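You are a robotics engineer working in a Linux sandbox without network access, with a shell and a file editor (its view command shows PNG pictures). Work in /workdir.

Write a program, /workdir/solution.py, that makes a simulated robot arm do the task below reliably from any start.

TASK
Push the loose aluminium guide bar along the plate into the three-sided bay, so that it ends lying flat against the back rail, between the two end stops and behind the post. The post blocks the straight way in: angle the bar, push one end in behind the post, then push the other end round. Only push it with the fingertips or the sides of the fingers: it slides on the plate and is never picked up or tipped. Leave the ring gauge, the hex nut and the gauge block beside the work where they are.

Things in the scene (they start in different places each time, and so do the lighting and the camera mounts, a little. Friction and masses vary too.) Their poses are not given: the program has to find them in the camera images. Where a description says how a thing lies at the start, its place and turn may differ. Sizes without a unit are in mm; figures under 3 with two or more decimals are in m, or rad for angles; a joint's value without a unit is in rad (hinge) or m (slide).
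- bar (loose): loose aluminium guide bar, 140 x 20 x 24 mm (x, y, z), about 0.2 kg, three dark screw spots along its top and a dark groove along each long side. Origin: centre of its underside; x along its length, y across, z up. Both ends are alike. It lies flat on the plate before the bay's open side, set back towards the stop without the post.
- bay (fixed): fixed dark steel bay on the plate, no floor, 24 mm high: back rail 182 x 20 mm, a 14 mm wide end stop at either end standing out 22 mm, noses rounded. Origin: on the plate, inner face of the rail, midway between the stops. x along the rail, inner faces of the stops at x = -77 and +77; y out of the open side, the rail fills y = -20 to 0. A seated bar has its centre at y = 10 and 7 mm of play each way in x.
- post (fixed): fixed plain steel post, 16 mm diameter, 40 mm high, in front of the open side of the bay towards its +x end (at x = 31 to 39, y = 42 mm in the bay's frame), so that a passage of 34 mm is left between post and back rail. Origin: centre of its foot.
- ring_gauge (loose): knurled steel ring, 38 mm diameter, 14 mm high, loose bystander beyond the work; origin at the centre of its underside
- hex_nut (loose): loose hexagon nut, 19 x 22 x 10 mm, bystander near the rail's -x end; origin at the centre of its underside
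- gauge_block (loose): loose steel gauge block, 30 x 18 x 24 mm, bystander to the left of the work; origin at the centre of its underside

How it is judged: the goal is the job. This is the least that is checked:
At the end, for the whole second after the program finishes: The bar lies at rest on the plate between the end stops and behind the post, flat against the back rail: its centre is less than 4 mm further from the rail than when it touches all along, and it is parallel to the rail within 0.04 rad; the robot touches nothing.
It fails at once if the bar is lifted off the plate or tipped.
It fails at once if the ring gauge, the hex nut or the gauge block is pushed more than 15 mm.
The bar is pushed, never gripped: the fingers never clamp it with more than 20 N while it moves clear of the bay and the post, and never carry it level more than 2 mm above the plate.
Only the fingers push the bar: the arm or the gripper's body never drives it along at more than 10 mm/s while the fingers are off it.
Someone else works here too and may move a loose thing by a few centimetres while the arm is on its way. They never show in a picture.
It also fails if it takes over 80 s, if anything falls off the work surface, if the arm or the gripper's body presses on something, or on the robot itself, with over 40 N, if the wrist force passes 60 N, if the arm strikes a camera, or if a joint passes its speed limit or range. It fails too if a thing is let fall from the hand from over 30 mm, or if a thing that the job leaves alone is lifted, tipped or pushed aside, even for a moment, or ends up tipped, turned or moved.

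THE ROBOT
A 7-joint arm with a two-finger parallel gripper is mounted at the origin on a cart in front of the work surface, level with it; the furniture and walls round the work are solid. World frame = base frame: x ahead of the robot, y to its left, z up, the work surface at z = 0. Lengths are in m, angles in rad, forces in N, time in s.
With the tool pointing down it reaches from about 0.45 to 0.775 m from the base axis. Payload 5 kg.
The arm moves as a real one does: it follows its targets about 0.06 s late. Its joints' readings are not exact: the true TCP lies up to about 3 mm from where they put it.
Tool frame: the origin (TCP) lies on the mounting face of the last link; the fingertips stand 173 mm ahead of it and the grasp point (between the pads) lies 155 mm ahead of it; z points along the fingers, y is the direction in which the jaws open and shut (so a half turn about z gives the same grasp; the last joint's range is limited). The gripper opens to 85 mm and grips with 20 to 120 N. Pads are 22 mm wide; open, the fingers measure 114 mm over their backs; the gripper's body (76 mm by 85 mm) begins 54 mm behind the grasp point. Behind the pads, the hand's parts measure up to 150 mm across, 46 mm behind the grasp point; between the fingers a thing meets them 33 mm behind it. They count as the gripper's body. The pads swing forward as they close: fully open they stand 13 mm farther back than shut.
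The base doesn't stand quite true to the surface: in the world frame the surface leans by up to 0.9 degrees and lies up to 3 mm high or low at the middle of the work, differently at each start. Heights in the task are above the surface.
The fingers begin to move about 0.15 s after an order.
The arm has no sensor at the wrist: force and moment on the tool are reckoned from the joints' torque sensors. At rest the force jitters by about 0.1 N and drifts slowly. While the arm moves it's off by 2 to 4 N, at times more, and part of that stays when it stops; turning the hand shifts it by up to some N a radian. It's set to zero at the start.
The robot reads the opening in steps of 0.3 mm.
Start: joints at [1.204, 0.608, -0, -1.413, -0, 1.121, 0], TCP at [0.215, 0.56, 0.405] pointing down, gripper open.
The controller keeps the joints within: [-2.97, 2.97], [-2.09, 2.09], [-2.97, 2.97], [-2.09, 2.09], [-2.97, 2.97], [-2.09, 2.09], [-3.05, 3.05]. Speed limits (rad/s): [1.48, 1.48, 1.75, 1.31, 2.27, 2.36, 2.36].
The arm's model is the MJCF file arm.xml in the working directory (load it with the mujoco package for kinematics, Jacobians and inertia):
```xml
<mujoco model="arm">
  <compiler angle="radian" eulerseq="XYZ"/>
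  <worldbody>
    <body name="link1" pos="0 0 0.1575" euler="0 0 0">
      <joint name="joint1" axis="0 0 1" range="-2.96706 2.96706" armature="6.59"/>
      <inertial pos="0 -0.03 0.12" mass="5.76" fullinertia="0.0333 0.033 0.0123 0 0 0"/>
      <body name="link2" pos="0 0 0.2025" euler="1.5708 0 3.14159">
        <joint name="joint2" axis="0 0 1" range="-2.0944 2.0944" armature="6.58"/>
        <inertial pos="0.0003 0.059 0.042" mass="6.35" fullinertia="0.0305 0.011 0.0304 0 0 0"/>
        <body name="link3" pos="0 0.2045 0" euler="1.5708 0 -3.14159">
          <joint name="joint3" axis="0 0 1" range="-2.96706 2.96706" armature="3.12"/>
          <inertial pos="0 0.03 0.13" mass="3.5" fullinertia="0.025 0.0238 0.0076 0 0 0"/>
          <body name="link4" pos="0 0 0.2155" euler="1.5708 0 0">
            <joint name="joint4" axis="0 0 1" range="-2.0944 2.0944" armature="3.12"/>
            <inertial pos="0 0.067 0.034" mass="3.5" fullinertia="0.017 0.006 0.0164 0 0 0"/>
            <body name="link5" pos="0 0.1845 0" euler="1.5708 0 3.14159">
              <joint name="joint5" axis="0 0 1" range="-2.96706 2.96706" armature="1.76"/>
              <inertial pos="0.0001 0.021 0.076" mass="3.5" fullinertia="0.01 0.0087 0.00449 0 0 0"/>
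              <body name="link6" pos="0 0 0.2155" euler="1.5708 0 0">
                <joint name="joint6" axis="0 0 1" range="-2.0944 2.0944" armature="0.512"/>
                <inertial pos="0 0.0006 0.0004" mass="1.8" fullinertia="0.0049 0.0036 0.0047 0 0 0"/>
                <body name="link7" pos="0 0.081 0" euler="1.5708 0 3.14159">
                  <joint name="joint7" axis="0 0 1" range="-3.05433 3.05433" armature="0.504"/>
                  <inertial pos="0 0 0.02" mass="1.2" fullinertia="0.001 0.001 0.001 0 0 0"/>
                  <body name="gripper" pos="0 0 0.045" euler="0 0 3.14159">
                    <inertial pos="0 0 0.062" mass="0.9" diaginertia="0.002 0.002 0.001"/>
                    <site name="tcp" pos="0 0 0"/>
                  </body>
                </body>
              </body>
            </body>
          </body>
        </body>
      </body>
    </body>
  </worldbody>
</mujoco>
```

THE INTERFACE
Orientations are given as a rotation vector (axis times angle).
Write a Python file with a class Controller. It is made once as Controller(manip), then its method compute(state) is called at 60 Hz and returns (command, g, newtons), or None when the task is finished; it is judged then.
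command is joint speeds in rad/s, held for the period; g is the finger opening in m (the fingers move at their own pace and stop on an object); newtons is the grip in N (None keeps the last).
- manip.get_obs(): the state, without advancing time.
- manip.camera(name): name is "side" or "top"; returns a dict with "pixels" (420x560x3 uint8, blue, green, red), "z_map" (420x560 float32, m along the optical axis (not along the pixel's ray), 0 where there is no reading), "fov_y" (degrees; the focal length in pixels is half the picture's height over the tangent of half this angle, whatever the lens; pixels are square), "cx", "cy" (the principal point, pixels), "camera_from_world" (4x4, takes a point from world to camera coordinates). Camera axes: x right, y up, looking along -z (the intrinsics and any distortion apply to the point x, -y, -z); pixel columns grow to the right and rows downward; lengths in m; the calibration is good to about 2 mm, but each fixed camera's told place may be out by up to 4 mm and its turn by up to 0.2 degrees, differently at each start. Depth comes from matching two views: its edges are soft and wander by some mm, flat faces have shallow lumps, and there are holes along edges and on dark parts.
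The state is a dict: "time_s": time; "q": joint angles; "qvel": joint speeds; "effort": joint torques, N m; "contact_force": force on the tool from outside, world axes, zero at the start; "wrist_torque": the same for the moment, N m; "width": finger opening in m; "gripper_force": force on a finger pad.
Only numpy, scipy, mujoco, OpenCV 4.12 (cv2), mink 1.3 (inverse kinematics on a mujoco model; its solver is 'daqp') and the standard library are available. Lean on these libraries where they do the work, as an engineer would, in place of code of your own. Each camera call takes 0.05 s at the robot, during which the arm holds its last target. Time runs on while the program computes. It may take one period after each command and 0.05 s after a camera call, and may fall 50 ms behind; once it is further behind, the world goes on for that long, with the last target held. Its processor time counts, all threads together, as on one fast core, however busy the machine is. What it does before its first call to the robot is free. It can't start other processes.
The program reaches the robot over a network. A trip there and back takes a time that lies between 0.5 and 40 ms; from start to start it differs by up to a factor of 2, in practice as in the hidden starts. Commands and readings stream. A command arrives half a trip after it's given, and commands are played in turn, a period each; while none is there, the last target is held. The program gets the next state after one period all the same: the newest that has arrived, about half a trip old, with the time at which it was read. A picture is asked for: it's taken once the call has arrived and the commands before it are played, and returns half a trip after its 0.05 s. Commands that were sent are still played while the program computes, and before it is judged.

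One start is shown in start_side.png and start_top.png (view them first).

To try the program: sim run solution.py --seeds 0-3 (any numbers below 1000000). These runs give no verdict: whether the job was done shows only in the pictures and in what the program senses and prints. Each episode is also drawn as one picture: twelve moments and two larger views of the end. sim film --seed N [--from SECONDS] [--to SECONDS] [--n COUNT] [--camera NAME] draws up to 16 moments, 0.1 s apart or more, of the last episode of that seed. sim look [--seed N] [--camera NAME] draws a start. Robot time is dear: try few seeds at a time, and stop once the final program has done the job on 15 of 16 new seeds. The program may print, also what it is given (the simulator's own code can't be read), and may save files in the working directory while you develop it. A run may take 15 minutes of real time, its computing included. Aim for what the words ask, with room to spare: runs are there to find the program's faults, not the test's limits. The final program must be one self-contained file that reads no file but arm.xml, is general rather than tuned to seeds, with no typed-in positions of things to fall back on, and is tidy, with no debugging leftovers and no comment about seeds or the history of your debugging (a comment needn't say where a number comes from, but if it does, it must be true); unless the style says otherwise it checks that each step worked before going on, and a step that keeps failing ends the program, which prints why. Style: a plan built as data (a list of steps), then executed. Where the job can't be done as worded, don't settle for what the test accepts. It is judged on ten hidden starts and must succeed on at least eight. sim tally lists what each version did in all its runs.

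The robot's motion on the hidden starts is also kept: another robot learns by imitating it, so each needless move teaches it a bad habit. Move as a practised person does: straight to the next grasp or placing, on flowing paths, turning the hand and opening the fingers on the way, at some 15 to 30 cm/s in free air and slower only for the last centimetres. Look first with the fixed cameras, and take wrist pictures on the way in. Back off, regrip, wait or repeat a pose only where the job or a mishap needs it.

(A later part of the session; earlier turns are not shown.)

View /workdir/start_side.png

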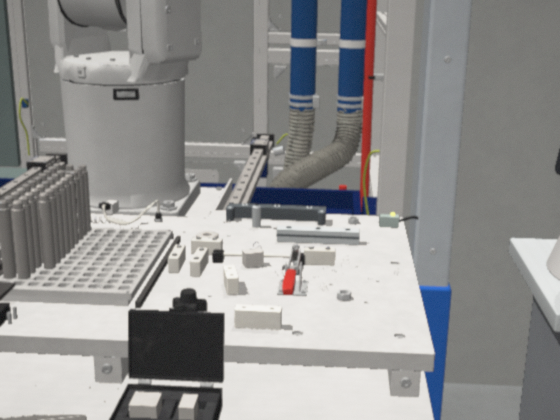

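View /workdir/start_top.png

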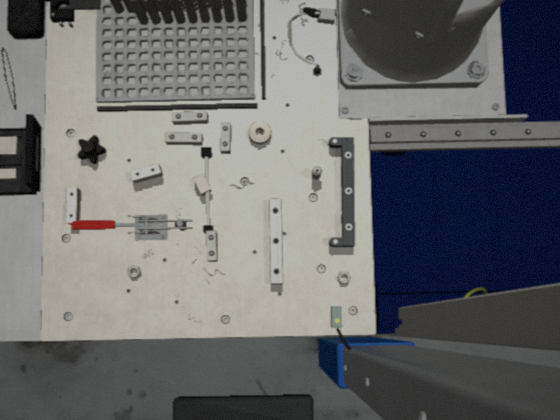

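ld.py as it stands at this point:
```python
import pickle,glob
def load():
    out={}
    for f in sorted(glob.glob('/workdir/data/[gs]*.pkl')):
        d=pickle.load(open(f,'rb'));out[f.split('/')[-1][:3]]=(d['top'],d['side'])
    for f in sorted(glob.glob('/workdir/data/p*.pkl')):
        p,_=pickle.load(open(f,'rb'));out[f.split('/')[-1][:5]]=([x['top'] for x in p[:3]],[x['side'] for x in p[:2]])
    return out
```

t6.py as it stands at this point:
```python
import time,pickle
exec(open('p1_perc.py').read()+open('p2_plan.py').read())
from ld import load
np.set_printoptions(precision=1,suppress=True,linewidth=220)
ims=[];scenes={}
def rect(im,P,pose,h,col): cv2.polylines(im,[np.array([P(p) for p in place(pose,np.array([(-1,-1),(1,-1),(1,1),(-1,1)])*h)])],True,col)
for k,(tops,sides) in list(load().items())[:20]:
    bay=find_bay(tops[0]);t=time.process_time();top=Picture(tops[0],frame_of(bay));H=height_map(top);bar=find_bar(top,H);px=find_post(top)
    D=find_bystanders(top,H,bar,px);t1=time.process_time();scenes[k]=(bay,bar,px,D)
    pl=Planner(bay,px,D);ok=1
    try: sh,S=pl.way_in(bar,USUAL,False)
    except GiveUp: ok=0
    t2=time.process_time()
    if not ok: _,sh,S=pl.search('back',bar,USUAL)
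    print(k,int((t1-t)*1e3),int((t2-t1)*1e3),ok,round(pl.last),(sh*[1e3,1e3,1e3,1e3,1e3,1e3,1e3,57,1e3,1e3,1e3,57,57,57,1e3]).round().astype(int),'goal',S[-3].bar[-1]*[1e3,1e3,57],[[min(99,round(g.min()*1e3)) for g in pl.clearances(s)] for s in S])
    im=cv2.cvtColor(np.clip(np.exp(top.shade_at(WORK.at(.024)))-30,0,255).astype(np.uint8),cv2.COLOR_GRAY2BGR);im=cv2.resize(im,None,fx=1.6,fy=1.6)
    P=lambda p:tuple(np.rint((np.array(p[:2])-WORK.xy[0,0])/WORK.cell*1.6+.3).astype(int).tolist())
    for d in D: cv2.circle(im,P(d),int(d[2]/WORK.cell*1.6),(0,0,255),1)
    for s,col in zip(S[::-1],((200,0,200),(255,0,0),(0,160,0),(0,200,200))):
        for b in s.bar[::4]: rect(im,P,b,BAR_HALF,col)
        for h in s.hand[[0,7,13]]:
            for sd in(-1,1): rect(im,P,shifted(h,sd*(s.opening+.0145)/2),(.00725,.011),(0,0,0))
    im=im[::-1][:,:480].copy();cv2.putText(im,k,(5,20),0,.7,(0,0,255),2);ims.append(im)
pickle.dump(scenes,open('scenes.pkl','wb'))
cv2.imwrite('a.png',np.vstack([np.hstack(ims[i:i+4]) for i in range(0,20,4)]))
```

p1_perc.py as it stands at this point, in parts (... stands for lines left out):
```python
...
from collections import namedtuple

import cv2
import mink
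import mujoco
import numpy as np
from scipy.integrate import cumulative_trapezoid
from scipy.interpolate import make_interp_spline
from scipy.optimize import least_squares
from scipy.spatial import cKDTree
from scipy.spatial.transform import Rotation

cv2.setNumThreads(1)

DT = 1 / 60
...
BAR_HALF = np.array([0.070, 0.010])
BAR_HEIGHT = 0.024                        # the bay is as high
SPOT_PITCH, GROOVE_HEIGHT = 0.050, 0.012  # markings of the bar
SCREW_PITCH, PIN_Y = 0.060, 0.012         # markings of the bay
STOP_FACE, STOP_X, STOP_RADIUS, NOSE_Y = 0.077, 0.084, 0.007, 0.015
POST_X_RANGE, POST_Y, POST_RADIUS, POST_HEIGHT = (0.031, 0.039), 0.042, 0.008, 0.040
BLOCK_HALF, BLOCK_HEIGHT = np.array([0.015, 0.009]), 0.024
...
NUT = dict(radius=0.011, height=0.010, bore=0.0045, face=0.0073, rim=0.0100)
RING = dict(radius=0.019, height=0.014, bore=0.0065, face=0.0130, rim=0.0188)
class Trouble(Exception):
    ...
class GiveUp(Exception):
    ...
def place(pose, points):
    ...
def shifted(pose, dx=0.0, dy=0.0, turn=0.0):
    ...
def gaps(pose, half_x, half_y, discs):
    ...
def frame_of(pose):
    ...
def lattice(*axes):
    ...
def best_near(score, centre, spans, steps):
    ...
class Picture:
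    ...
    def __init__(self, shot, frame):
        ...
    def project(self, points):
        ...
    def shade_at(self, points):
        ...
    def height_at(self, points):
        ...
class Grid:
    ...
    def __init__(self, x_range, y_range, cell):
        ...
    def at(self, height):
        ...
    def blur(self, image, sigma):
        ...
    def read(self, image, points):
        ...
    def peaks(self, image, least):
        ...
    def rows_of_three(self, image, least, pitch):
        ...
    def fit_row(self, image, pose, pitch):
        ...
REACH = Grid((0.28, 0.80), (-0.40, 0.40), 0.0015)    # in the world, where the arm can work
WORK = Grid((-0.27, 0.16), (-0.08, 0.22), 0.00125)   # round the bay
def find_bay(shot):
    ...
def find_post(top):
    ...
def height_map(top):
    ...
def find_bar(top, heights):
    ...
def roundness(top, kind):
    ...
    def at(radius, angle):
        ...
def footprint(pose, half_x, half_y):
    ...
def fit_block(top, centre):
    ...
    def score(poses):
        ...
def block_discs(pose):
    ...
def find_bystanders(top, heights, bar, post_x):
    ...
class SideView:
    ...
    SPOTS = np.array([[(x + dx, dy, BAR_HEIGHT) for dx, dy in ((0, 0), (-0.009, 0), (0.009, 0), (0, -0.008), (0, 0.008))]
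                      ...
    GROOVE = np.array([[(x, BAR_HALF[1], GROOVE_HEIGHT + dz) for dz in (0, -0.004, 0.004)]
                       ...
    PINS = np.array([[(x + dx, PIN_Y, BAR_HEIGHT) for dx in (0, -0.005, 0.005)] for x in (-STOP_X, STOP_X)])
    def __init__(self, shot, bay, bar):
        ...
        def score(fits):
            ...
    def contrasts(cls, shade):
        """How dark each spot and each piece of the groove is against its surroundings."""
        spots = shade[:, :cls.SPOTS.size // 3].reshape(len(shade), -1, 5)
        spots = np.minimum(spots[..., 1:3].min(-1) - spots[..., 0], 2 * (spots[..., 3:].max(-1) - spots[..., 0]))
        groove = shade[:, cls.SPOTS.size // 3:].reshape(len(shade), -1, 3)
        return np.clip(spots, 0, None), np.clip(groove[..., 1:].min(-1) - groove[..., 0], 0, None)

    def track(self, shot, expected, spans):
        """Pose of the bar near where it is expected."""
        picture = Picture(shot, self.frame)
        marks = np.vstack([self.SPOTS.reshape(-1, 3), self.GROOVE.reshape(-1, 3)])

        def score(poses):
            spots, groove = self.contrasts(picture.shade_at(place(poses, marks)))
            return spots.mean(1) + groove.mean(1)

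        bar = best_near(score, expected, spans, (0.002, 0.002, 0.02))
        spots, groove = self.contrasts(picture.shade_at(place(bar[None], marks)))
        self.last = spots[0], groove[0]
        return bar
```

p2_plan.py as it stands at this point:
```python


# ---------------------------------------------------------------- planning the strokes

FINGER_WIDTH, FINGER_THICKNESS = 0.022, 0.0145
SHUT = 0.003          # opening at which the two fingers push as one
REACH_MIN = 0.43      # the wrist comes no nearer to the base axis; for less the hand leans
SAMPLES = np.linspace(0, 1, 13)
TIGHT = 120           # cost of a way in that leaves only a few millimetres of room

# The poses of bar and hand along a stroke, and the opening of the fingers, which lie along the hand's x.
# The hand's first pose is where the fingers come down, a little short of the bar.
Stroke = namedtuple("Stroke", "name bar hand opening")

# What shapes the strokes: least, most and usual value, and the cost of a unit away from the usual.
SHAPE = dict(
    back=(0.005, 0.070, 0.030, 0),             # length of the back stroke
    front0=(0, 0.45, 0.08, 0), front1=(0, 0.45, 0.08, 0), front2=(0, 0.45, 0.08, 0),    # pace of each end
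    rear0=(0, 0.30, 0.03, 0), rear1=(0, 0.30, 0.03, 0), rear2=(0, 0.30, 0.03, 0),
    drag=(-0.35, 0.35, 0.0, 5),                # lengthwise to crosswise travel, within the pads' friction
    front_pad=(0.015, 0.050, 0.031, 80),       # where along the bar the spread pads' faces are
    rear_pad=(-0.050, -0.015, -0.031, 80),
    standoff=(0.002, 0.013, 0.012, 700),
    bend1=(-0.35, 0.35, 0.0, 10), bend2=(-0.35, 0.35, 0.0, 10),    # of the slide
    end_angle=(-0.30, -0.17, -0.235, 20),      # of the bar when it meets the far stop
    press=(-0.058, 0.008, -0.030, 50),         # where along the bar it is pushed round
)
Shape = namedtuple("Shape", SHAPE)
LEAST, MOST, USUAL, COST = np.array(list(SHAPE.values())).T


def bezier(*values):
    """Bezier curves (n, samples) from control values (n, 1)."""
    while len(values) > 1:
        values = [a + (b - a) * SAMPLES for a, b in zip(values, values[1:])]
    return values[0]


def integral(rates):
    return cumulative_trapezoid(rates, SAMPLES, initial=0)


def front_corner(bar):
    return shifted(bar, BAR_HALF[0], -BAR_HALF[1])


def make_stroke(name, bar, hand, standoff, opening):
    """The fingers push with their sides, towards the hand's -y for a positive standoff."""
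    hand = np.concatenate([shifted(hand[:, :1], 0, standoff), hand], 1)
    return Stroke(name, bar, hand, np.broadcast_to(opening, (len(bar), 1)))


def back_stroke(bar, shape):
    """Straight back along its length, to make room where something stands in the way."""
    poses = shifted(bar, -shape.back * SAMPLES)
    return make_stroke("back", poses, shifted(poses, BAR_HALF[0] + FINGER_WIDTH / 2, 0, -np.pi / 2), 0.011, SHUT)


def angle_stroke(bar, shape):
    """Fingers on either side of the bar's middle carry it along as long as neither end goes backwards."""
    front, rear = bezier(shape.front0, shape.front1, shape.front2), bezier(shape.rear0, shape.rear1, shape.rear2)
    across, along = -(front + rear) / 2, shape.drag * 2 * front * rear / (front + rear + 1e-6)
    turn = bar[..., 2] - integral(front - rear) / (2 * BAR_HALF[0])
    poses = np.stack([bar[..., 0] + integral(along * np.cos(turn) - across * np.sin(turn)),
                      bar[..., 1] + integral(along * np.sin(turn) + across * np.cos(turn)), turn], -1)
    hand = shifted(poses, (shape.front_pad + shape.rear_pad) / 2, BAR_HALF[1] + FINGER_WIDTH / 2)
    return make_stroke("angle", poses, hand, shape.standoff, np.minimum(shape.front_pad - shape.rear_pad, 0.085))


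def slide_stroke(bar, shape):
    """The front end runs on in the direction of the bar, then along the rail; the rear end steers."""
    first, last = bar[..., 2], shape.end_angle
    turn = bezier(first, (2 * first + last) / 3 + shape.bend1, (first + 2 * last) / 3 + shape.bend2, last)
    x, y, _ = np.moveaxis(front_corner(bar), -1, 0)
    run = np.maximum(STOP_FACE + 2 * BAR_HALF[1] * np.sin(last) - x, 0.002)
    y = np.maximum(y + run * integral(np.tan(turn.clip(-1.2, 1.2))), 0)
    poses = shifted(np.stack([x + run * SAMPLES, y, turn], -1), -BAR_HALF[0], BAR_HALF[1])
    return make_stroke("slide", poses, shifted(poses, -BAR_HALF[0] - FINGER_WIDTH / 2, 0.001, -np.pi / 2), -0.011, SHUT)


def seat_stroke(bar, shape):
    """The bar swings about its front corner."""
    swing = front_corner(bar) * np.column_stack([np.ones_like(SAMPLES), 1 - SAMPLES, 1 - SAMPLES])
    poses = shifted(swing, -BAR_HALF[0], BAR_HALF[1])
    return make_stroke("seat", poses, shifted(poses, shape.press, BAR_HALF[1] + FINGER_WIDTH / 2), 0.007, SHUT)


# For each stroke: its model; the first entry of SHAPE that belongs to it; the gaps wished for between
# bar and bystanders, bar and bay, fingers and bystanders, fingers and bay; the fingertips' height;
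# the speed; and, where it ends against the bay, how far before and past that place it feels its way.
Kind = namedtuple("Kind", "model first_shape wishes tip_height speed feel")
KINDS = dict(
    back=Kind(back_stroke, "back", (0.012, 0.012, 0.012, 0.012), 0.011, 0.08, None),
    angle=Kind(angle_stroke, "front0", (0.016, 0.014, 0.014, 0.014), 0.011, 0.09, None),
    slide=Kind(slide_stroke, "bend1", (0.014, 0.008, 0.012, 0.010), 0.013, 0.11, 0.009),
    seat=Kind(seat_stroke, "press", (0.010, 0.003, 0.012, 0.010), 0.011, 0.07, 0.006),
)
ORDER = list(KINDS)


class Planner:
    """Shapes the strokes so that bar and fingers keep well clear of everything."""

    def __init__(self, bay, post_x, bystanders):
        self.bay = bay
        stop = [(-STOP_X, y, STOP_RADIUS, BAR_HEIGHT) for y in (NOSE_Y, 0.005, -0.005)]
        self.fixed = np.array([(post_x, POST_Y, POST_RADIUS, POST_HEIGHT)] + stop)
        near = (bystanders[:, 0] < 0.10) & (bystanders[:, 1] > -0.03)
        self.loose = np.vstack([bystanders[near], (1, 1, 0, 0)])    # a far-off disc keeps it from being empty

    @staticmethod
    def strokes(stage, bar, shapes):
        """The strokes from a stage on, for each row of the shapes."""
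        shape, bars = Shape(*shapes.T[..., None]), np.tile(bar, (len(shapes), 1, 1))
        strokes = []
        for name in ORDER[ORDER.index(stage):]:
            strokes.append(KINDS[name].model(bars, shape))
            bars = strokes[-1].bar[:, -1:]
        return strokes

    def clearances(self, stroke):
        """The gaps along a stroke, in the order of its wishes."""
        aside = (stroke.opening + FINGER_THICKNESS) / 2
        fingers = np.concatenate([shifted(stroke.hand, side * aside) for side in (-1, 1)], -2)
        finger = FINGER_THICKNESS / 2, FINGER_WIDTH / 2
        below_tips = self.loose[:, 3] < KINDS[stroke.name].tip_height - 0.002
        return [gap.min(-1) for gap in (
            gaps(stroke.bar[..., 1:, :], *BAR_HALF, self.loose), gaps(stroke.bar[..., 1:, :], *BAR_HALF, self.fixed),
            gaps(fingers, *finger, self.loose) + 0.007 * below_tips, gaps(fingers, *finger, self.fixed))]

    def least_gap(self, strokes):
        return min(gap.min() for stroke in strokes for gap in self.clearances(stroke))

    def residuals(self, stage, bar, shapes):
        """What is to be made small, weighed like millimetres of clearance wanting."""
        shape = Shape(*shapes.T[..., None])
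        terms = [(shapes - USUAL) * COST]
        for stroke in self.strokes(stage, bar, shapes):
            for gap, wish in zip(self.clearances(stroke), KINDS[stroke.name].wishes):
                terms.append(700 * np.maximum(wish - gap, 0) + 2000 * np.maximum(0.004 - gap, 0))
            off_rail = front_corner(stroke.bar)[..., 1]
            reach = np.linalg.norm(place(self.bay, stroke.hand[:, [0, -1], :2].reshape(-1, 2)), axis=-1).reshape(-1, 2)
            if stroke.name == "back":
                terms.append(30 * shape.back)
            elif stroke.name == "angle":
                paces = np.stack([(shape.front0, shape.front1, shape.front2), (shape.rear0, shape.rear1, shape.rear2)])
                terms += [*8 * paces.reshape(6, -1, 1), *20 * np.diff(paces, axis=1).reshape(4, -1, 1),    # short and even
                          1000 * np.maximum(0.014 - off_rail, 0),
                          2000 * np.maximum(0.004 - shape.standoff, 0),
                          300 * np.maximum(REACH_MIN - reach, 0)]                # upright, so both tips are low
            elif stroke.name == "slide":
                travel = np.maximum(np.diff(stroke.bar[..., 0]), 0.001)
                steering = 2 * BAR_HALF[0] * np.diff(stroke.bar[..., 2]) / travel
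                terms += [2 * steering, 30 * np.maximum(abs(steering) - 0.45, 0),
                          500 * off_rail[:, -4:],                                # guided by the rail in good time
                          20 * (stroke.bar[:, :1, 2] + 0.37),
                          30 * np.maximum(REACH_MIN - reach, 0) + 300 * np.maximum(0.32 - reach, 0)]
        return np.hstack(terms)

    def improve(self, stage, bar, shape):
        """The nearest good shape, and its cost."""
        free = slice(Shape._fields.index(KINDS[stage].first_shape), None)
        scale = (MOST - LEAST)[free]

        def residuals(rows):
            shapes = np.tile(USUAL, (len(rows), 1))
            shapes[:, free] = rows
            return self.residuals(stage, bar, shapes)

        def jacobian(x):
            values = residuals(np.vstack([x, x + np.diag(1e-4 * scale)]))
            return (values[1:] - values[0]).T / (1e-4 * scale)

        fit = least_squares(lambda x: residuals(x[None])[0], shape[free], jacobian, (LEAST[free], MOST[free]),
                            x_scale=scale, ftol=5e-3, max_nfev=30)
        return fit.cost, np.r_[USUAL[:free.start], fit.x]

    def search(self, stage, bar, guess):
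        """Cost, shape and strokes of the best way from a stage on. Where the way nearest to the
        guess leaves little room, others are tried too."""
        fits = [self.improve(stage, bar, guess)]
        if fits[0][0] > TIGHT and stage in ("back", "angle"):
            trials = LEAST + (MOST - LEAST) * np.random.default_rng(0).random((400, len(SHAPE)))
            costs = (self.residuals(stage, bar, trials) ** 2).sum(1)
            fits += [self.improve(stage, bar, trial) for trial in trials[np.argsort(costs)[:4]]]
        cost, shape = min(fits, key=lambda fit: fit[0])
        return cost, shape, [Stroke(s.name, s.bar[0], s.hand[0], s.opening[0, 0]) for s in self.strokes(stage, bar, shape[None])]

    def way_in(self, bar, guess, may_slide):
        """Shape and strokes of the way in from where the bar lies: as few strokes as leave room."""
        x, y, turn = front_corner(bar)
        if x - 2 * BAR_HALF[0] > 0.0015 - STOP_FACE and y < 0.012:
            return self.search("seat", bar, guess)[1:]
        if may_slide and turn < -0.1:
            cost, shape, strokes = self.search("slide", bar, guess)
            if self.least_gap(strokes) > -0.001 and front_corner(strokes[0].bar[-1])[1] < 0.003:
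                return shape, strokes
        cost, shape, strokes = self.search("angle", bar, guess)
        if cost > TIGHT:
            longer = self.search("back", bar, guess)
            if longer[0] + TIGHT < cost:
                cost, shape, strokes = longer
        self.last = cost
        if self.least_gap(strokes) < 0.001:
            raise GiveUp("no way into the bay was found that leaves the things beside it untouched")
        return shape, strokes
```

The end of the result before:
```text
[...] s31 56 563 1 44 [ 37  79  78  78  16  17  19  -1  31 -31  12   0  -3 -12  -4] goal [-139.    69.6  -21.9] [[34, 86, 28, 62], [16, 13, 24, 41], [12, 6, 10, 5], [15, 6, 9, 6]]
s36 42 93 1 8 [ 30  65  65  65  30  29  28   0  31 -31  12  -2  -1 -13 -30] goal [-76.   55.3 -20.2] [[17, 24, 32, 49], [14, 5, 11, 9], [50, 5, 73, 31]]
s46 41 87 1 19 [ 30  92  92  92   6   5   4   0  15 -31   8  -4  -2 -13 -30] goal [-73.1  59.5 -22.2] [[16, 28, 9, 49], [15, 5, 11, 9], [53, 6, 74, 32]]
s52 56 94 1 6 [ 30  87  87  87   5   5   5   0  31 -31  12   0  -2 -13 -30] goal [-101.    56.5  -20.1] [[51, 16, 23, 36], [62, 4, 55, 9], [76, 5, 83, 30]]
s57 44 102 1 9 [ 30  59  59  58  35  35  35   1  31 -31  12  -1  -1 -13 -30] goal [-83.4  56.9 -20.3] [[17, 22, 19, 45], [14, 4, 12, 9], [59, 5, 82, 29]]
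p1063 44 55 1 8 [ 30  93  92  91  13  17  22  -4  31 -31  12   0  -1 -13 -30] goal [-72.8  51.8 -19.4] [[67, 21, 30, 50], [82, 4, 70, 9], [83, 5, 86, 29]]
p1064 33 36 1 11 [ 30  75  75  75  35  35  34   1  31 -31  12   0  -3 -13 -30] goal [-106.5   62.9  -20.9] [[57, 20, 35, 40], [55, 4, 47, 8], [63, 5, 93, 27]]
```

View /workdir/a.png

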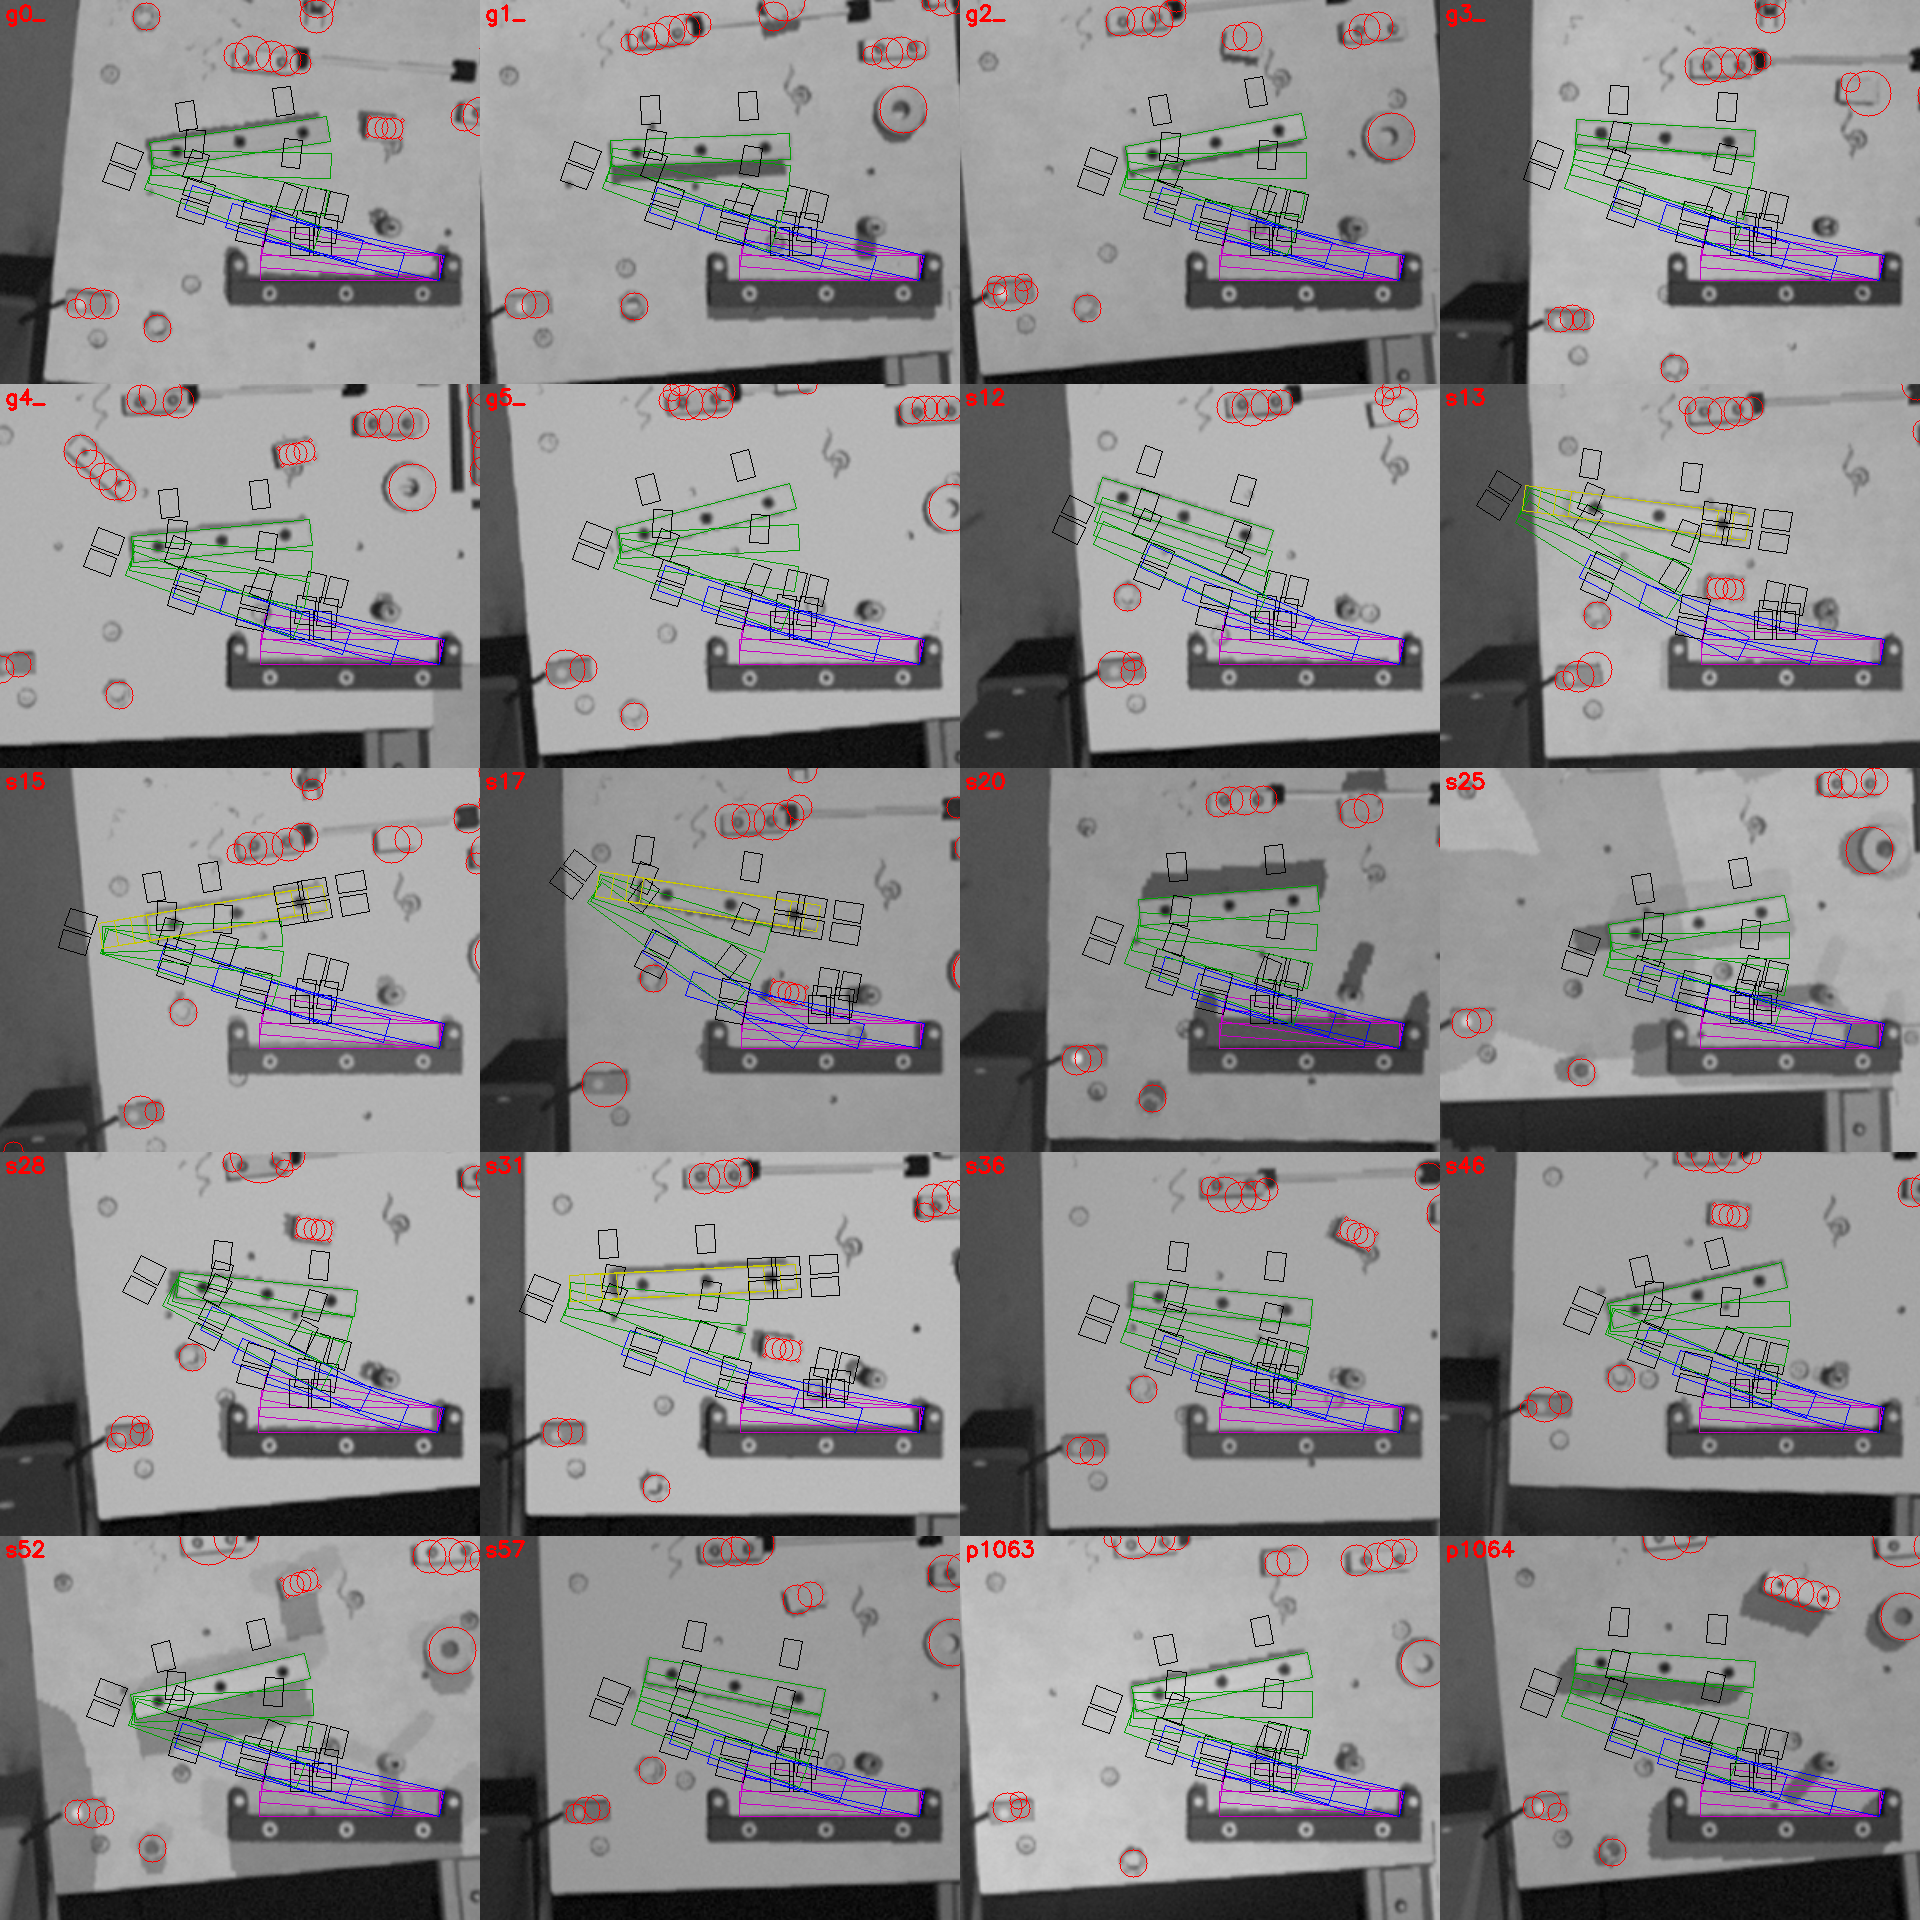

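```bash
cd /workdir; sed -i 's/standoff=(0.002, 0.013, 0.012, 700)/standoff=(0.002, 0.013, 0.012, 900)/; s/(0.016, 0.014, 0.014, 0.014), 0.011/(0.016, 0.014, 0.012, 0.014), 0.011/' p2_plan.py
cat > p3_move.py <<'E'


# ---------------------------------------------------------------- moving the arm

TIP_AHEAD = 0.173          # of the TCP, fingers shut
TOUCH_ABOVE_TIP = 0.012    # the hand leans about this point of its axis, level with the bar's top
WRIST_BEHIND = 0.126       # from the TCP to the middle of the wrist
FINGER_LINK, FINGER_SWING_SHUT = 0.057, -0.103    # the pads swing on links of this length, from this angle
JOINT_LIMITS = np.array([2.97, 2.09, 2.97, 2.09, 2.97, 2.09, 3.05])
JOINT_SPEEDS = np.array([1.48, 1.48, 1.75, 1.31, 2.27, 2.36, 2.36])
FREE_SPEED, LANDING_SPEED, FEELING_SPEED, TURNING_SPEED, ACCELERATION = 0.29, 0.09, 0.018, 1.9, 0.9
GRIP = 20.0
CONTACT_FORCE, BUMP_FORCE = 6.0, 14.0

# Columns of a path: world position of the fingertips, turn of the jaws, opening, and speed limit.
X, Y, Z, TURN, OPENING, SPEED = range(6)


def tip_ahead(opening):
    swing = np.arcsin(np.sin(FINGER_SWING_SHUT) + opening / 2 / FINGER_LINK)
    return TIP_AHEAD - FINGER_LINK * (np.cos(FINGER_SWING_SHUT) - np.cos(swing))


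def distances(points):
    return np.r_[0, np.cumsum(np.linalg.norm(np.diff(points[:, :3], axis=0), axis=1))]


def rounded(corners, radii):
    """Points a millimetre apart along a polyline whose corners are rounded off."""
    corners, t = np.array(corners), np.linspace(0, 1, 40)[:, None]
    pieces = [corners[:1]]
    for before, corner, after, radius in zip(corners, corners[1:], corners[2:], radii):
        start, end = (corner + (other - corner) * min(0.5, radius / (np.linalg.norm(other - corner) + 1e-9))
                      for other in (before, after))
        pieces.append((1 - t) ** 2 * start + 2 * t * (1 - t) * corner + t ** 2 * end)
    points = np.vstack(pieces + [corners[-1:]])
    along = distances(points)
    even = np.linspace(0, along[-1], int(along[-1] / 0.001) + 3)
    return np.column_stack([np.interp(even, along, column) for column in points.T])


def timed(path):
    """The path once every control period, as fast as its limits allow, and how far along it each row is."""
    along = distances(path)
    steps = np.diff(along)
    tangent = gaussian_filter1d(np.gradient(path[:, :3], along, axis=0), 1.5, axis=0)
    curvature = np.linalg.norm(np.gradient(tangent, along, axis=0), axis=1)
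    speed = np.min([path[:, SPEED], np.sqrt(ACCELERATION / (curvature + 1e-6)),
                    TURNING_SPEED / (abs(np.gradient(path[:, TURN], along)) + 1e-6)], 0)
    speed[[0, -1]] = 0
    room = 2 * ACCELERATION * along
    speed = np.sqrt(np.minimum(np.minimum.accumulate(speed ** 2 - room) + room,
                               np.minimum.accumulate((speed ** 2 + room)[::-1])[::-1] - room).clip(0))
    times = np.r_[0, np.cumsum(2 * steps / (speed[1:] + speed[:-1]))]
    reached = uniform_filter1d(np.interp(np.arange(-DT, times[-1] + 3 * DT, DT), times, along), 5, mode="nearest")
    return np.column_stack([np.interp(reached, along, column) for column in path.T]), reached


class Arm:
    """Turns wanted poses of the fingertips into joint speeds."""

    def __init__(self):
        model = mujoco.MjModel.from_xml_path("arm.xml")
        self.target = mink.Configuration(model)
        self.hand_task = mink.FrameTask("tcp", "site", 1.0, 0.5)
        self.elbow_task = mink.PostureTask(model, [0, 0, 0.02, 0, 0, 0, 0])
        self.limits = [mink.ConfigurationLimit(model, min_distance_from_limits=0.02),
                       mink.VelocityLimit(model, {f"joint{i + 1}": 0.9 * v for i, v in enumerate(JOINT_SPEEDS)})]

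    def start(self, state):
        self.target.update(np.array(state["q"]))
        tcp = self.target.get_transform_frame_to_world("tcp", "site")
        jaws = tcp.rotation().as_matrix()[:, 1]
        self.opening = min(state["width"], 0.085)
        tip = tcp.translation() - (0, 0, tip_ahead(self.opening))
        self.pose = np.r_[tip, np.arctan2(jaws[1], jaws[0]), self.opening]
        self.first_bearing = np.arctan2(tip[1], tip[0])

    def command(self, pose):
        """The command that takes the target to a row of a path in one period."""
        radius, bearing = np.hypot(pose[X], pose[Y]), np.arctan2(pose[Y], pose[X])
        ahead = tip_ahead(pose[OPENING]) - TOUCH_ABOVE_TIP
        lean = np.arcsin(0.005 * np.logaddexp(0, (REACH_MIN - radius) / 0.005) / (ahead + WRIST_BEHIND))
        upright = Rotation.from_euler("xz", (np.pi, pose[TURN] + np.pi / 2))
        turned = (Rotation.from_rotvec(lean * np.array([-np.sin(bearing), np.cos(bearing), 0])) * upright).as_matrix()
        dip = abs(turned[2, 0]) * FINGER_WIDTH / 2 + abs(turned[2, 1]) * pose[OPENING] / 2
        touch = pose[:3] + (0, 0, dip - TOUCH_ABOVE_TIP * turned[2, 2])
        self.hand_task.set_target(mink.SE3.from_rotation_and_translation(
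            mink.SO3.from_matrix(turned), touch - ahead * turned[:, 2]))
        # The elbow trails behind as the arm swings to the work, away from the uprights on its right.
        self.elbow_task.set_target(np.array([0, 0, 0.33 * (bearing - self.first_bearing), 0, 0, 0, 0]))
        speeds = mink.solve_ik(self.target, [self.hand_task, self.elbow_task], DT, "daqp", 1e-6, limits=self.limits)
        self.target.integrate_inplace(speeds, DT)
        self.pose = pose[:SPEED].copy()
        return speeds, self.opening, GRIP


# ---------------------------------------------------------------- the job

Step = namedtuple("Step", "action stroke")
ATTEMPTS = 5
CLEAR_VIEW = 0.16    # this far to the left of its landing place, the arm does not yet hide the work


class Controller:
    def __init__(self, manip):
        self.manip = manip
        self.arm = Arm()
        self.shape = USUAL
        self.bystanders = np.empty((0, 4))
        self.way_out = np.zeros(3)     # the move that takes the fingers off the bar
        self.squared_up = False        # whether a push has shown how the hand lies across the bar
        self.landing_shifts = [0.005, -0.009]
        self.program = self.run()

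    def compute(self, state):
        self.state = state
        return next(self.program, None)

    def run(self):
        self.arm.start(self.state)
        try:
            self.survey()
            for _ in range(ATTEMPTS):
                try:
                    if self.bar is None:
                        yield from self.stand_aside()
                        self.look_from_above()
                    plan = self.plan()
                    while plan:
                        step = plan.pop(0)
                        plan = (yield from step.action(step.stroke)) or plan
                    print("done: the bar lies against the rail")
                    return
                except Trouble as trouble:
                    print(f"{self.state['time_s']:.1f} s: {trouble}")
            raise GiveUp("too many steps failed")
        except (GiveUp, Trouble) as reason:
            print(f"stopped: {reason}")
            yield from self.withdraw()

    def plan(self):
        """The steps from where the bar now lies."""
        steps = []
        if not self.seated():
            self.shape, strokes = self.planner.way_in(self.bar, self.shape, self.squared_up)
            self.strokes = strokes
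            for stroke in strokes[:-1]:
                steps += [Step(self.push, stroke), Step(self.check_stroke, stroke)]
            steps.append(Step(self.push, strokes[-1]))
            steps += [Step(self.withdraw, None), Step(self.check_seated, strokes[-1])]
        return steps

    # ---- looking

    def survey(self):
        shot, side = self.manip.camera("top"), self.manip.camera("side")
        self.bay = find_bay(shot)
        self.post_x = find_post(Picture(shot, frame_of(self.bay)))
        self.look_from_above(shot)
        self.side = SideView(side, self.bay, self.bar)
        # What to add to a place in the bay's frame to get the hand there. Each push improves it.
        self.hand_offset = np.array([self.side.x_disagreement / 2, 0])

    def look_from_above(self, shot=None):
        top = Picture(shot or self.manip.camera("top"), frame_of(self.bay))
        heights = height_map(top)
        self.bar = None
        self.bar = find_bar(top, heights)
        seen, known = find_bystanders(top, heights, self.bar, self.post_x), self.bystanders
        if len(known):
            hidden = np.isnan(WORK.read(heights, known[None, :, :2])[0])
            missed = (known[:, 3] < BAR_HEIGHT) & ~np.isin(known[:, 3], seen[:, 3])
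            seen = np.vstack([seen, known[hidden | missed]])
        self.bystanders = seen
        self.planner = Planner(self.bay, self.post_x, seen)

    def look_from_side(self, expected, spans, spots):
        self.bar = None
        self.bar = self.side.track(self.manip.camera("side"), expected, spans, spots)

    def check_undisturbed(self, look):
        """On the way in: does the plan still fit what is there?"""
        planned, room = self.strokes[0].bar[0], self.planner.least_gap(self.strokes)
        look()
        if (abs(self.bar - planned) > (0.004, 0.004, 0.04)).any():
            raise Trouble("the bar has been moved")
        if self.planner.least_gap(self.strokes) < min(room - 0.004, 0.002):
            raise Trouble("something has been put in the way")

    def check_stroke(self, stroke):
        """See where a stroke has left the bar, and fit the remaining strokes to that."""
        self.look_from_side(stroke.bar[-1], (0.016, 0.014, 0.10), 1)
        hand = self.hand_in_bay()
        normal = np.array([-np.sin(hand[2]), np.cos(hand[2])])
        half = BAR_HALF[1] if stroke.name == "angle" else BAR_HALF[0]
        apart = (hand[:2] - self.bar[:2]) @ normal
        error = apart - np.sign(apart) * (half + FINGER_WIDTH / 2)
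        if abs(error) > 0.014:
            self.bar = None
            raise Trouble(f"the bar has got away from the fingers in the {stroke.name} stroke")
        self.hand_offset = self.hand_offset + error * normal
        self.squared_up |= stroke.name == "angle"
        plan = self.plan()
        if plan and ORDER.index(plan[0].stroke.name) <= ORDER.index(stroke.name):
            raise Trouble(f"the {stroke.name} stroke did not take the bar far enough")
        return plan
        yield

    def check_seated(self, stroke):
        self.look_from_side(stroke.bar[-1], (0.012, 0.012, 0.10), 2)
        if not self.seated():
            self.bar = None
            raise Trouble("the bar does not lie against the rail")
        return
        yield

    def seated(self):
        x, y, turn = self.bar
        return abs(x) < STOP_FACE - BAR_HALF[0] + 0.002 and y < BAR_HALF[1] + 0.0025 and abs(turn) < 0.03

    # ---- moving

    def hand_in_bay(self):
        x, y = place((0, 0, -self.bay[2]), [self.arm.pose[:2] - self.bay[:2]])[0] - self.hand_offset
        return np.array([x, y, self.arm.pose[TURN] - self.bay[2]])

    def hop_height(self, landing):
        """Height for the fingertips that clears all that stands between here and a place in the bay's frame."""
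        things = np.vstack([self.planner.fixed, self.bystanders])
        way = np.linspace(self.hand_in_bay()[:2], landing, 20)
        near = cKDTree(way).query(things[:, :2])[0] < things[:, 2] + 0.035
        return things[near, 3].max(initial=BAR_HEIGHT) + 0.022

    def lift_off(self, height):
        """First corners of a path, and their radii: off the bar and up, unless the hand is up already."""
        here, way_out = self.arm.pose[:3], self.way_out
        self.way_out = np.zeros(3)
        if here[Z] > height - 0.012:
            return [here], []
        above = np.r_[(here + way_out)[:2], height]
        return ([here, here + way_out, above], [0.008, 0.018]) if way_out.any() else ([here, above], [0.018])

    def push(self, stroke):
        """Go over to the bar and push it through a stroke, in one movement."""
        kind = KINDS[stroke.name]
        hand = np.column_stack([place(self.bay, stroke.hand[:, :2] + self.hand_offset),
                                np.full(len(stroke.hand), kind.tip_height), stroke.hand[:, 2] + self.bay[2]])
        landing, height = hand[0, :3], self.hop_height(stroke.hand[0, :2])
        far = self.arm.pose[Y] - landing[Y] > CLEAR_VIEW + 0.03
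        first_touch = self.arm.pose[Z] > BAR_HEIGHT
        corners, radii = self.lift_off(height)
        if far:    # swing round the base rather than cut across in front of it
            middle = (corners[-1] + np.r_[landing[:2], height + 0.02]) / 2
            middle[:2] *= 1.03 * np.hypot(*corners[-1][:2]) / 2 / np.hypot(*middle[:2]) \
                + 1.03 * np.hypot(*landing[:2]) / 2 / np.hypot(*middle[:2])
            corners, radii, height = corners + [middle], radii + [1.0], height + 0.035
        hop = rounded(corners + [np.r_[landing[:2], height], landing, hand[1, :3]],
                      radii + [0.06 if far else 0.018, 0.008])

        # The hand turns and the fingers open or shut while they are above everything.
        aloft = np.flatnonzero(hop[:, Z] > BAR_HEIGHT + 0.008)
        share = np.clip((np.arange(len(hop)) - aloft[0]) / (aloft[-1] - aloft[0]), 0, 1)[:, None]
        turned = self.arm.pose[TURN:] + (np.r_[hand[0, TURN], stroke.opening] - self.arm.pose[TURN:]) * share ** 2 * (3 - 2 * share)
        snug = min(np.linalg.norm(hand[1] - hand[0]), *(gap.min() for gap in self.planner.clearances(stroke)[2:])) < 0.0085
        landing_speed = LANDING_SPEED / 2 if snug and not self.squared_up else LANDING_SPEED
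        hop = np.column_stack([hop, turned, np.where(np.arange(len(hop)) > aloft[-1], landing_speed, FREE_SPEED)])

        along = distances(hand[1:])
        length = along[-1] + (kind.feel or 0)
        ahead = np.linspace(0, length, int(length / 0.001) + 2)[1:]
        moving = np.r_[True, np.diff(along) > 1e-6]
        pushing = make_interp_spline(along[moving], hand[1:][moving], k=1)(ahead)
        feeling = ahead > (along[-1] - kind.feel if kind.feel else np.inf)
        pushing = np.column_stack([pushing, np.full(len(ahead), stroke.opening), np.where(feeling, FEELING_SPEED, kind.speed)])
        path = np.vstack([hop, pushing])
        marks = distances(path)

        looks = []
        if far:
            looks.append((marks[np.argmax(path[:, Y] < landing[Y] + CLEAR_VIEW)], self.look_from_above))
        if first_touch:
            above = np.flatnonzero(hop[:, Z] > min(height - 0.004, 0.055))[-1]
            looks.append((marks[above], lambda: self.look_from_side(stroke.bar[0], (0.010, 0.010, 0.08), 3)))

        away = hand[0, :3] - hand[1, :3]
        away = np.array([-np.sin(hand[-1, TURN]), np.cos(hand[-1, TURN]), 0]) * np.sign(
            away[:2] @ (-np.sin(hand[0, TURN]), np.cos(hand[0, TURN])))
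        stopped = yield from self.follow(path, marks[aloft[0]], marks[aloft[-1]], looks, -away)
        if stopped is not None and stopped < marks[len(hop) - 1] - 0.004:
            if self.landing_shifts:
                direction = stroke.hand[0, :2] - stroke.hand[1, :2]
                self.hand_offset = self.hand_offset + self.landing_shifts.pop(0) * direction / np.linalg.norm(direction)
            self.bar = None
            raise Trouble("the fingers came down on something")
        self.way_out = 0.007 * away
        if stopped is not None and (not kind.feel or stopped < marks[-1] - 2 * kind.feel - 0.004):
            self.bar = None
            raise Trouble(f"the {stroke.name} stroke was blocked")

    def follow(self, path, open_from=0.0, guard_from=np.inf, looks=(), heading=np.zeros(3)):
        """Run along a path, looking at the given distances. If the fingers meet resistance, ease off
        and return how far they got."""
        rows, reached = timed(path)
        looks, forces = list(looks), []
        for i, (row, distance) in enumerate(zip(rows, reached)):
            if looks and distance >= looks[0][0]:
                self.check_undisturbed(looks.pop(0)[1])
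            if distance >= open_from:
                self.arm.opening = path[-1, OPENING]
            yield self.arm.command(row)
            forces.append(np.array(self.state["contact_force"]))
            if distance < guard_from:
                forces = forces[-8:]
                continue
            # The reading drifts while the arm moves, so only what is new in it counts.
            extra = forces[-1] - np.median(forces[-40:], axis=0)
            if np.linalg.norm(extra) > BUMP_FORCE or (row[SPEED] <= FEELING_SPEED and -extra @ heading > CONTACT_FORCE):
                contact = max(i - LAG_PERIODS, 0)
                for share in (0.3, 0.7, 1.0):
                    yield self.arm.command(row + share * (rows[contact] - row))
                return reached[contact]
        for _ in range(3):
            yield self.arm.command(rows[-1])
        return None

    def go(self, corners, radii):
        points = rounded(corners, radii)
        yield from self.follow(np.column_stack([points, np.tile(np.r_[self.arm.pose[TURN:], FREE_SPEED], (len(points), 1))]))

    def withdraw(self, _=None):
        corners, radii = self.lift_off(0.065)
        if radii:
            yield from self.go(corners, radii[:-1])

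    def stand_aside(self):
        """Clear the top camera's view of the work."""
        corners, radii = self.lift_off(0.085)
        x, y = place(self.bay, [(-0.06, 0.14 + CLEAR_VIEW)])[0]
        if corners[-1][Y] < y - 0.03:
            yield from self.go(corners + [(max(x, REACH_MIN), y, 0.11)], radii)
E
python - <<'E'
s=open('p1_perc.py').read()
s=s.replace("from scipy.optimize","from scipy.ndimage import gaussian_filter1d, uniform_filter1d\nfrom scipy.optimize")
s=s.replace('def track(self, shot, expected, spans):\n        """Pose of the bar near where it is expected."""','def track(self, shot, expected, spans, spots_wanted):\n        """Pose of the bar near where it is expected, if enough of its spots show."""')
s=s.replace("""        self.last = spots[0], groove[0]
""","""        self.last = spots[0], groove[0]
        if (spots > 0.15).sum() < spots_wanted or ((spots > 0.15).sum() < 3 and (groove > 0.08).mean() < 0.3):
            raise Trouble("the bar is not where it was expected")
""")
open('p1_perc.py','w').write(s)
s=open('p3_move.py').read().replace("CONTACT_FORCE, BUMP_FORCE = 6.0, 14.0","CONTACT_FORCE, BUMP_FORCE = 6.0, 14.0\nLAG_PERIODS = 7            # by so much a force reading is behind the commands")
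open('p3_move.py','w').write(s)
E
cat > devtail.py <<'E'


import os as _os, pickle as _pk, time as _t
_Base = Controller
class _Manip:
    def __init__(s, m, c): s.m, s.c = m, c
    def camera(s, n):
        r = s.m.camera(n); s.c.pics.append((n, s.c.state['time_s'], r, s.c.arm.pose.copy())); return r
class Controller(_Base):
    def __init__(s, m):
        np.set_printoptions(precision=1, suppress=True, linewidth=200)
        s.pics, s.log = [], []
        super().__init__(_Manip(m, s))
    def compute(s, st):
        t = _t.process_time(); r = super().compute(st); t = _t.process_time() - t
        s.log.append(dict(st, qc=s.arm.target.q.copy(), pose=s.arm.pose.copy(), cpu=t))
        if r is None:
            print('pid', _os.getpid(), 'cpu>30ms', [(round(l['time_s'], 1), int(l['cpu']*1e3)) for l in s.log if l['cpu'] > .03])
            _pk.dump(dict(pics=s.pics, log=s.log, bay=s.bay, frame=s.side.frame), open(f'data/r{_os.getpid()}.pkl', 'wb'))
        return r
    def look_from_above(s, shot=None):
        super().look_from_above(shot); print('%.1f top ' % s.state['time_s'], s.bar*[1e3,1e3,57.3], 'low', (s.bystanders[s.bystanders[:,3]<.02,:2]*1e3).round().tolist())
    def look_from_side(s, e, *a):
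        try: super().look_from_side(e, *a)
        finally: print('%.1f side' % s.state['time_s'], None if s.bar is None else s.bar*[1e3,1e3,57.3], 'expected', e*[1e3,1e3,57.3], 'spots', s.side.last[0]*100, 'groove %.2f' % (s.side.last[1]>.08).mean(), 'offset', s.hand_offset*1e3)
    def plan(s):
        p = super().plan()
        if p: print('    plan', [x.name for x in s.strokes], [[min(99, round(g.min()*1e3)) for g in s.planner.clearances(x)] for x in s.strokes])
        return p
    def follow(s, path, *a):
        r = yield from super().follow(path, *a)
        if r is not None: print('%.1f contact %.1f mm before the end' % (s.state['time_s'], (distances(path)[-1]-r)*1e3))
        return r
E
cat > build.sh <<'E'
cat p1_perc.py p2_plan.py p3_move.py > core.py; cat core.py devtail.py > dev.py
E
sh build.sh
cat > dry.py <<'E'
# kinematic dry run on saved pictures, with the side tracker replaced by the model's prediction
import sys,dev,numpy as np,mujoco
from ld import load
L=load();dev._pk.dump=lambda *a:None;dev.open=lambda *a:None
def fake(self,shot,e,*a): self.last=(np.zeros(3),np.zeros(3));return e.copy()
dev.SideView.track=fake
for k in sys.argv[1:]:
    class M:
        def camera(s,n): return L[k][n=='side'][0]
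    c=dev.Controller(M());q=np.array([1.204,.608,0,-1.413,0,1.121,0]);t=0;V=[];Q=[]
    while (r:=c.compute(dict(time_s=t,q=q,width=.085,contact_force=np.zeros(3)))) is not None: q=q+r[0]/60;t+=1/60;V.append(r[0]);Q.append(q)
    V=np.array(V);Q=np.array(Q);np.set_printoptions(precision=2);print(k,t,'v',abs(V).max(0)/dev.JOINT_SPEEDS,'a',abs(np.diff(V,axis=0)).max(0)*60,'q',abs(Q).max(0),'cpu',np.median([l['cpu'] for l in c.log]))
E
OMP_NUM_THREADS=1 python dry.py g1_ s31 s12
```

```text
0.0 top  [-98.  102.1   2.2] low [[-150.0, -20.0], [60.0, 134.0]]
    plan ['angle', 'slide', 'seat'] [[66, 14, 31, 34], [61, 4, 61, 9], [74, 5, 69, 30]]
2.1 top  [-98.  102.1   2.2] low [[-150.0, -20.0], [60.0, 134.0]]
2.8 side [-98.  102.1   2.2] expected [-98.  102.1   2.2] spots [0. 0. 0.] groove 0.00 offset [1. 0.]
4.0 side [-106.2   56.6  -20.5] expected [-106.2   56.6  -20.5] spots [0. 0. 0.] groove 0.00 offset [1. 0.]
    plan ['slide', 'seat'] [[61, 4, 61, 9], [74, 5, 69, 30]]
7.8 side [  6.6  25.8 -13.3] expected [  6.6  25.8 -13.3] spots [0. 0. 0.] groove 0.00 offset [1. 0.]
    plan ['seat'] [[74, 5, 69, 30]]
11.1 side [ 2.4 10.   0. ] expected [ 2.4 10.   0. ] spots [0. 0. 0.] groove 0.00 offset [ 9.8 -1.9]
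done: the bar lies against the rail
pid 2287 cpu>30ms [(0, 251), (2.1, 67)]
g1_ 11.133333333333466 v [0.29 0.26 0.11 0.31 0.18 0.11 0.78] a [ 1.85  3.22  0.79  3.12  4.07  3.13 40.42] q [1.2  1.01 0.49 2.03 0.69 1.12 2.21] cpu 0.000623891000000043
0.0 top  [-93.3 118.2   2.9] low [[-132.0, -44.0], [124.0, 130.0]]
    plan ['back', 'angle', 'slide', 'seat'] [[34, 86, 28, 62], [16, 13, 24, 41], [12, 6, 10, 5], [15, 6, 9, 6]]
2.3 top  [-93.3 118.2   2.9] low [[-132.0, -44.0], [124.0, 130.0]]
2.9 side [-93.3 118.2   2.9] expected [-93.3 118.2   2.9] spots [0. 0. 0.] groove 0.00 offset [-4.3  0. ]
4.0 side [-130.6  116.3    2.9] expected [-130.6  116.3    2.9] spots [0. 0. 0.] groove 0.00 offset [-4.3  0. ]
    plan ['angle', 'slide', 'seat'] [[16, 13, 24, 41], [12, 6, 10, 5], [15, 6, 9, 6]]
6.4 side [-139.1   69.7  -22.1] expected [-139.1   69.7  -22.1] spots [0. 0. 0.] groove 0.00 offset [-4.3 -0. ]
    plan ['slide', 'seat'] [[12, 6, 10, 5], [15, 6, 9, 6]]
10.6 side [  6.4  24.1 -11.8] expected [  6.4  24.1 -11.8] spots [0. 0. 0.] groove 0.00 offset [-4.3  0. ]
    plan ['seat'] [[15, 6, 9, 6]]
14.0 side [ 2.9 10.   0. ] expected [ 2.9 10.   0. ] spots [0. 0. 0.] groove 0.00 offset [ 4.5 -1.7]
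done: the bar lies against the rail
pid 2287 cpu>30ms [(0, 620), (2.3, 57)]
s31 13.950000000000273 v [0.28 0.27 0.1  0.33 0.25 0.16 0.9 ] a [ 1.85  3.9   0.8   5.83  5.22  3.56 54.11] q [1.2  0.99 0.49 2.04 0.72 1.12 2.32] cpu 0.0006023659999998543
0.0 top  [-95.6 115.9 -17.1] low [[-140.0, 52.0]]
    plan ['angle', 'slide', 'seat'] [[16, 31, 36, 51], [14, 4, 11, 9], [58, 5, 85, 28]]
2.0 top  [-95.6 115.9 -17.1] low [[-140.0, 52.0]]
2.6 side [-95.6 115.9 -17.1] expected [-95.6 115.9 -17.1] spots [0. 0. 0.] groove 0.00 offset [0.9 0. ]
3.8 side [-98.8  74.1 -24.6] expected [-98.8  74.1 -24.6] spots [0. 0. 0.] groove 0.00 offset [0.9 0. ]
    plan ['slide', 'seat'] [[14, 4, 11, 9], [58, 5, 85, 28]]
7.6 side [  6.5  25.5 -13. ] expected [  6.5  25.5 -13. ] spots [0. 0. 0.] groove 0.00 offset [0.9 0. ]
    plan ['seat'] [[58, 5, 85, 28]]
11.0 side [ 2.5 10.   0. ] expected [ 2.5 10.   0. ] spots [0. 0. 0.] groove 0.00 offset [ 9.5 -1.8]
done: the bar lies against the rail
pid 2287 cpu>30ms [(0, 205), (2.0, 41), (3.8, 37)]
s12 10.966666666666791 v [0.33 0.31 0.13 0.35 0.27 0.19 0.9 ] a [ 3.58  3.77  4.52  2.58  6.63  3.53 27.91] q [1.2  0.88 0.51 2.04 0.73 1.12 2.41] cpu 0.000560811000000605
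```

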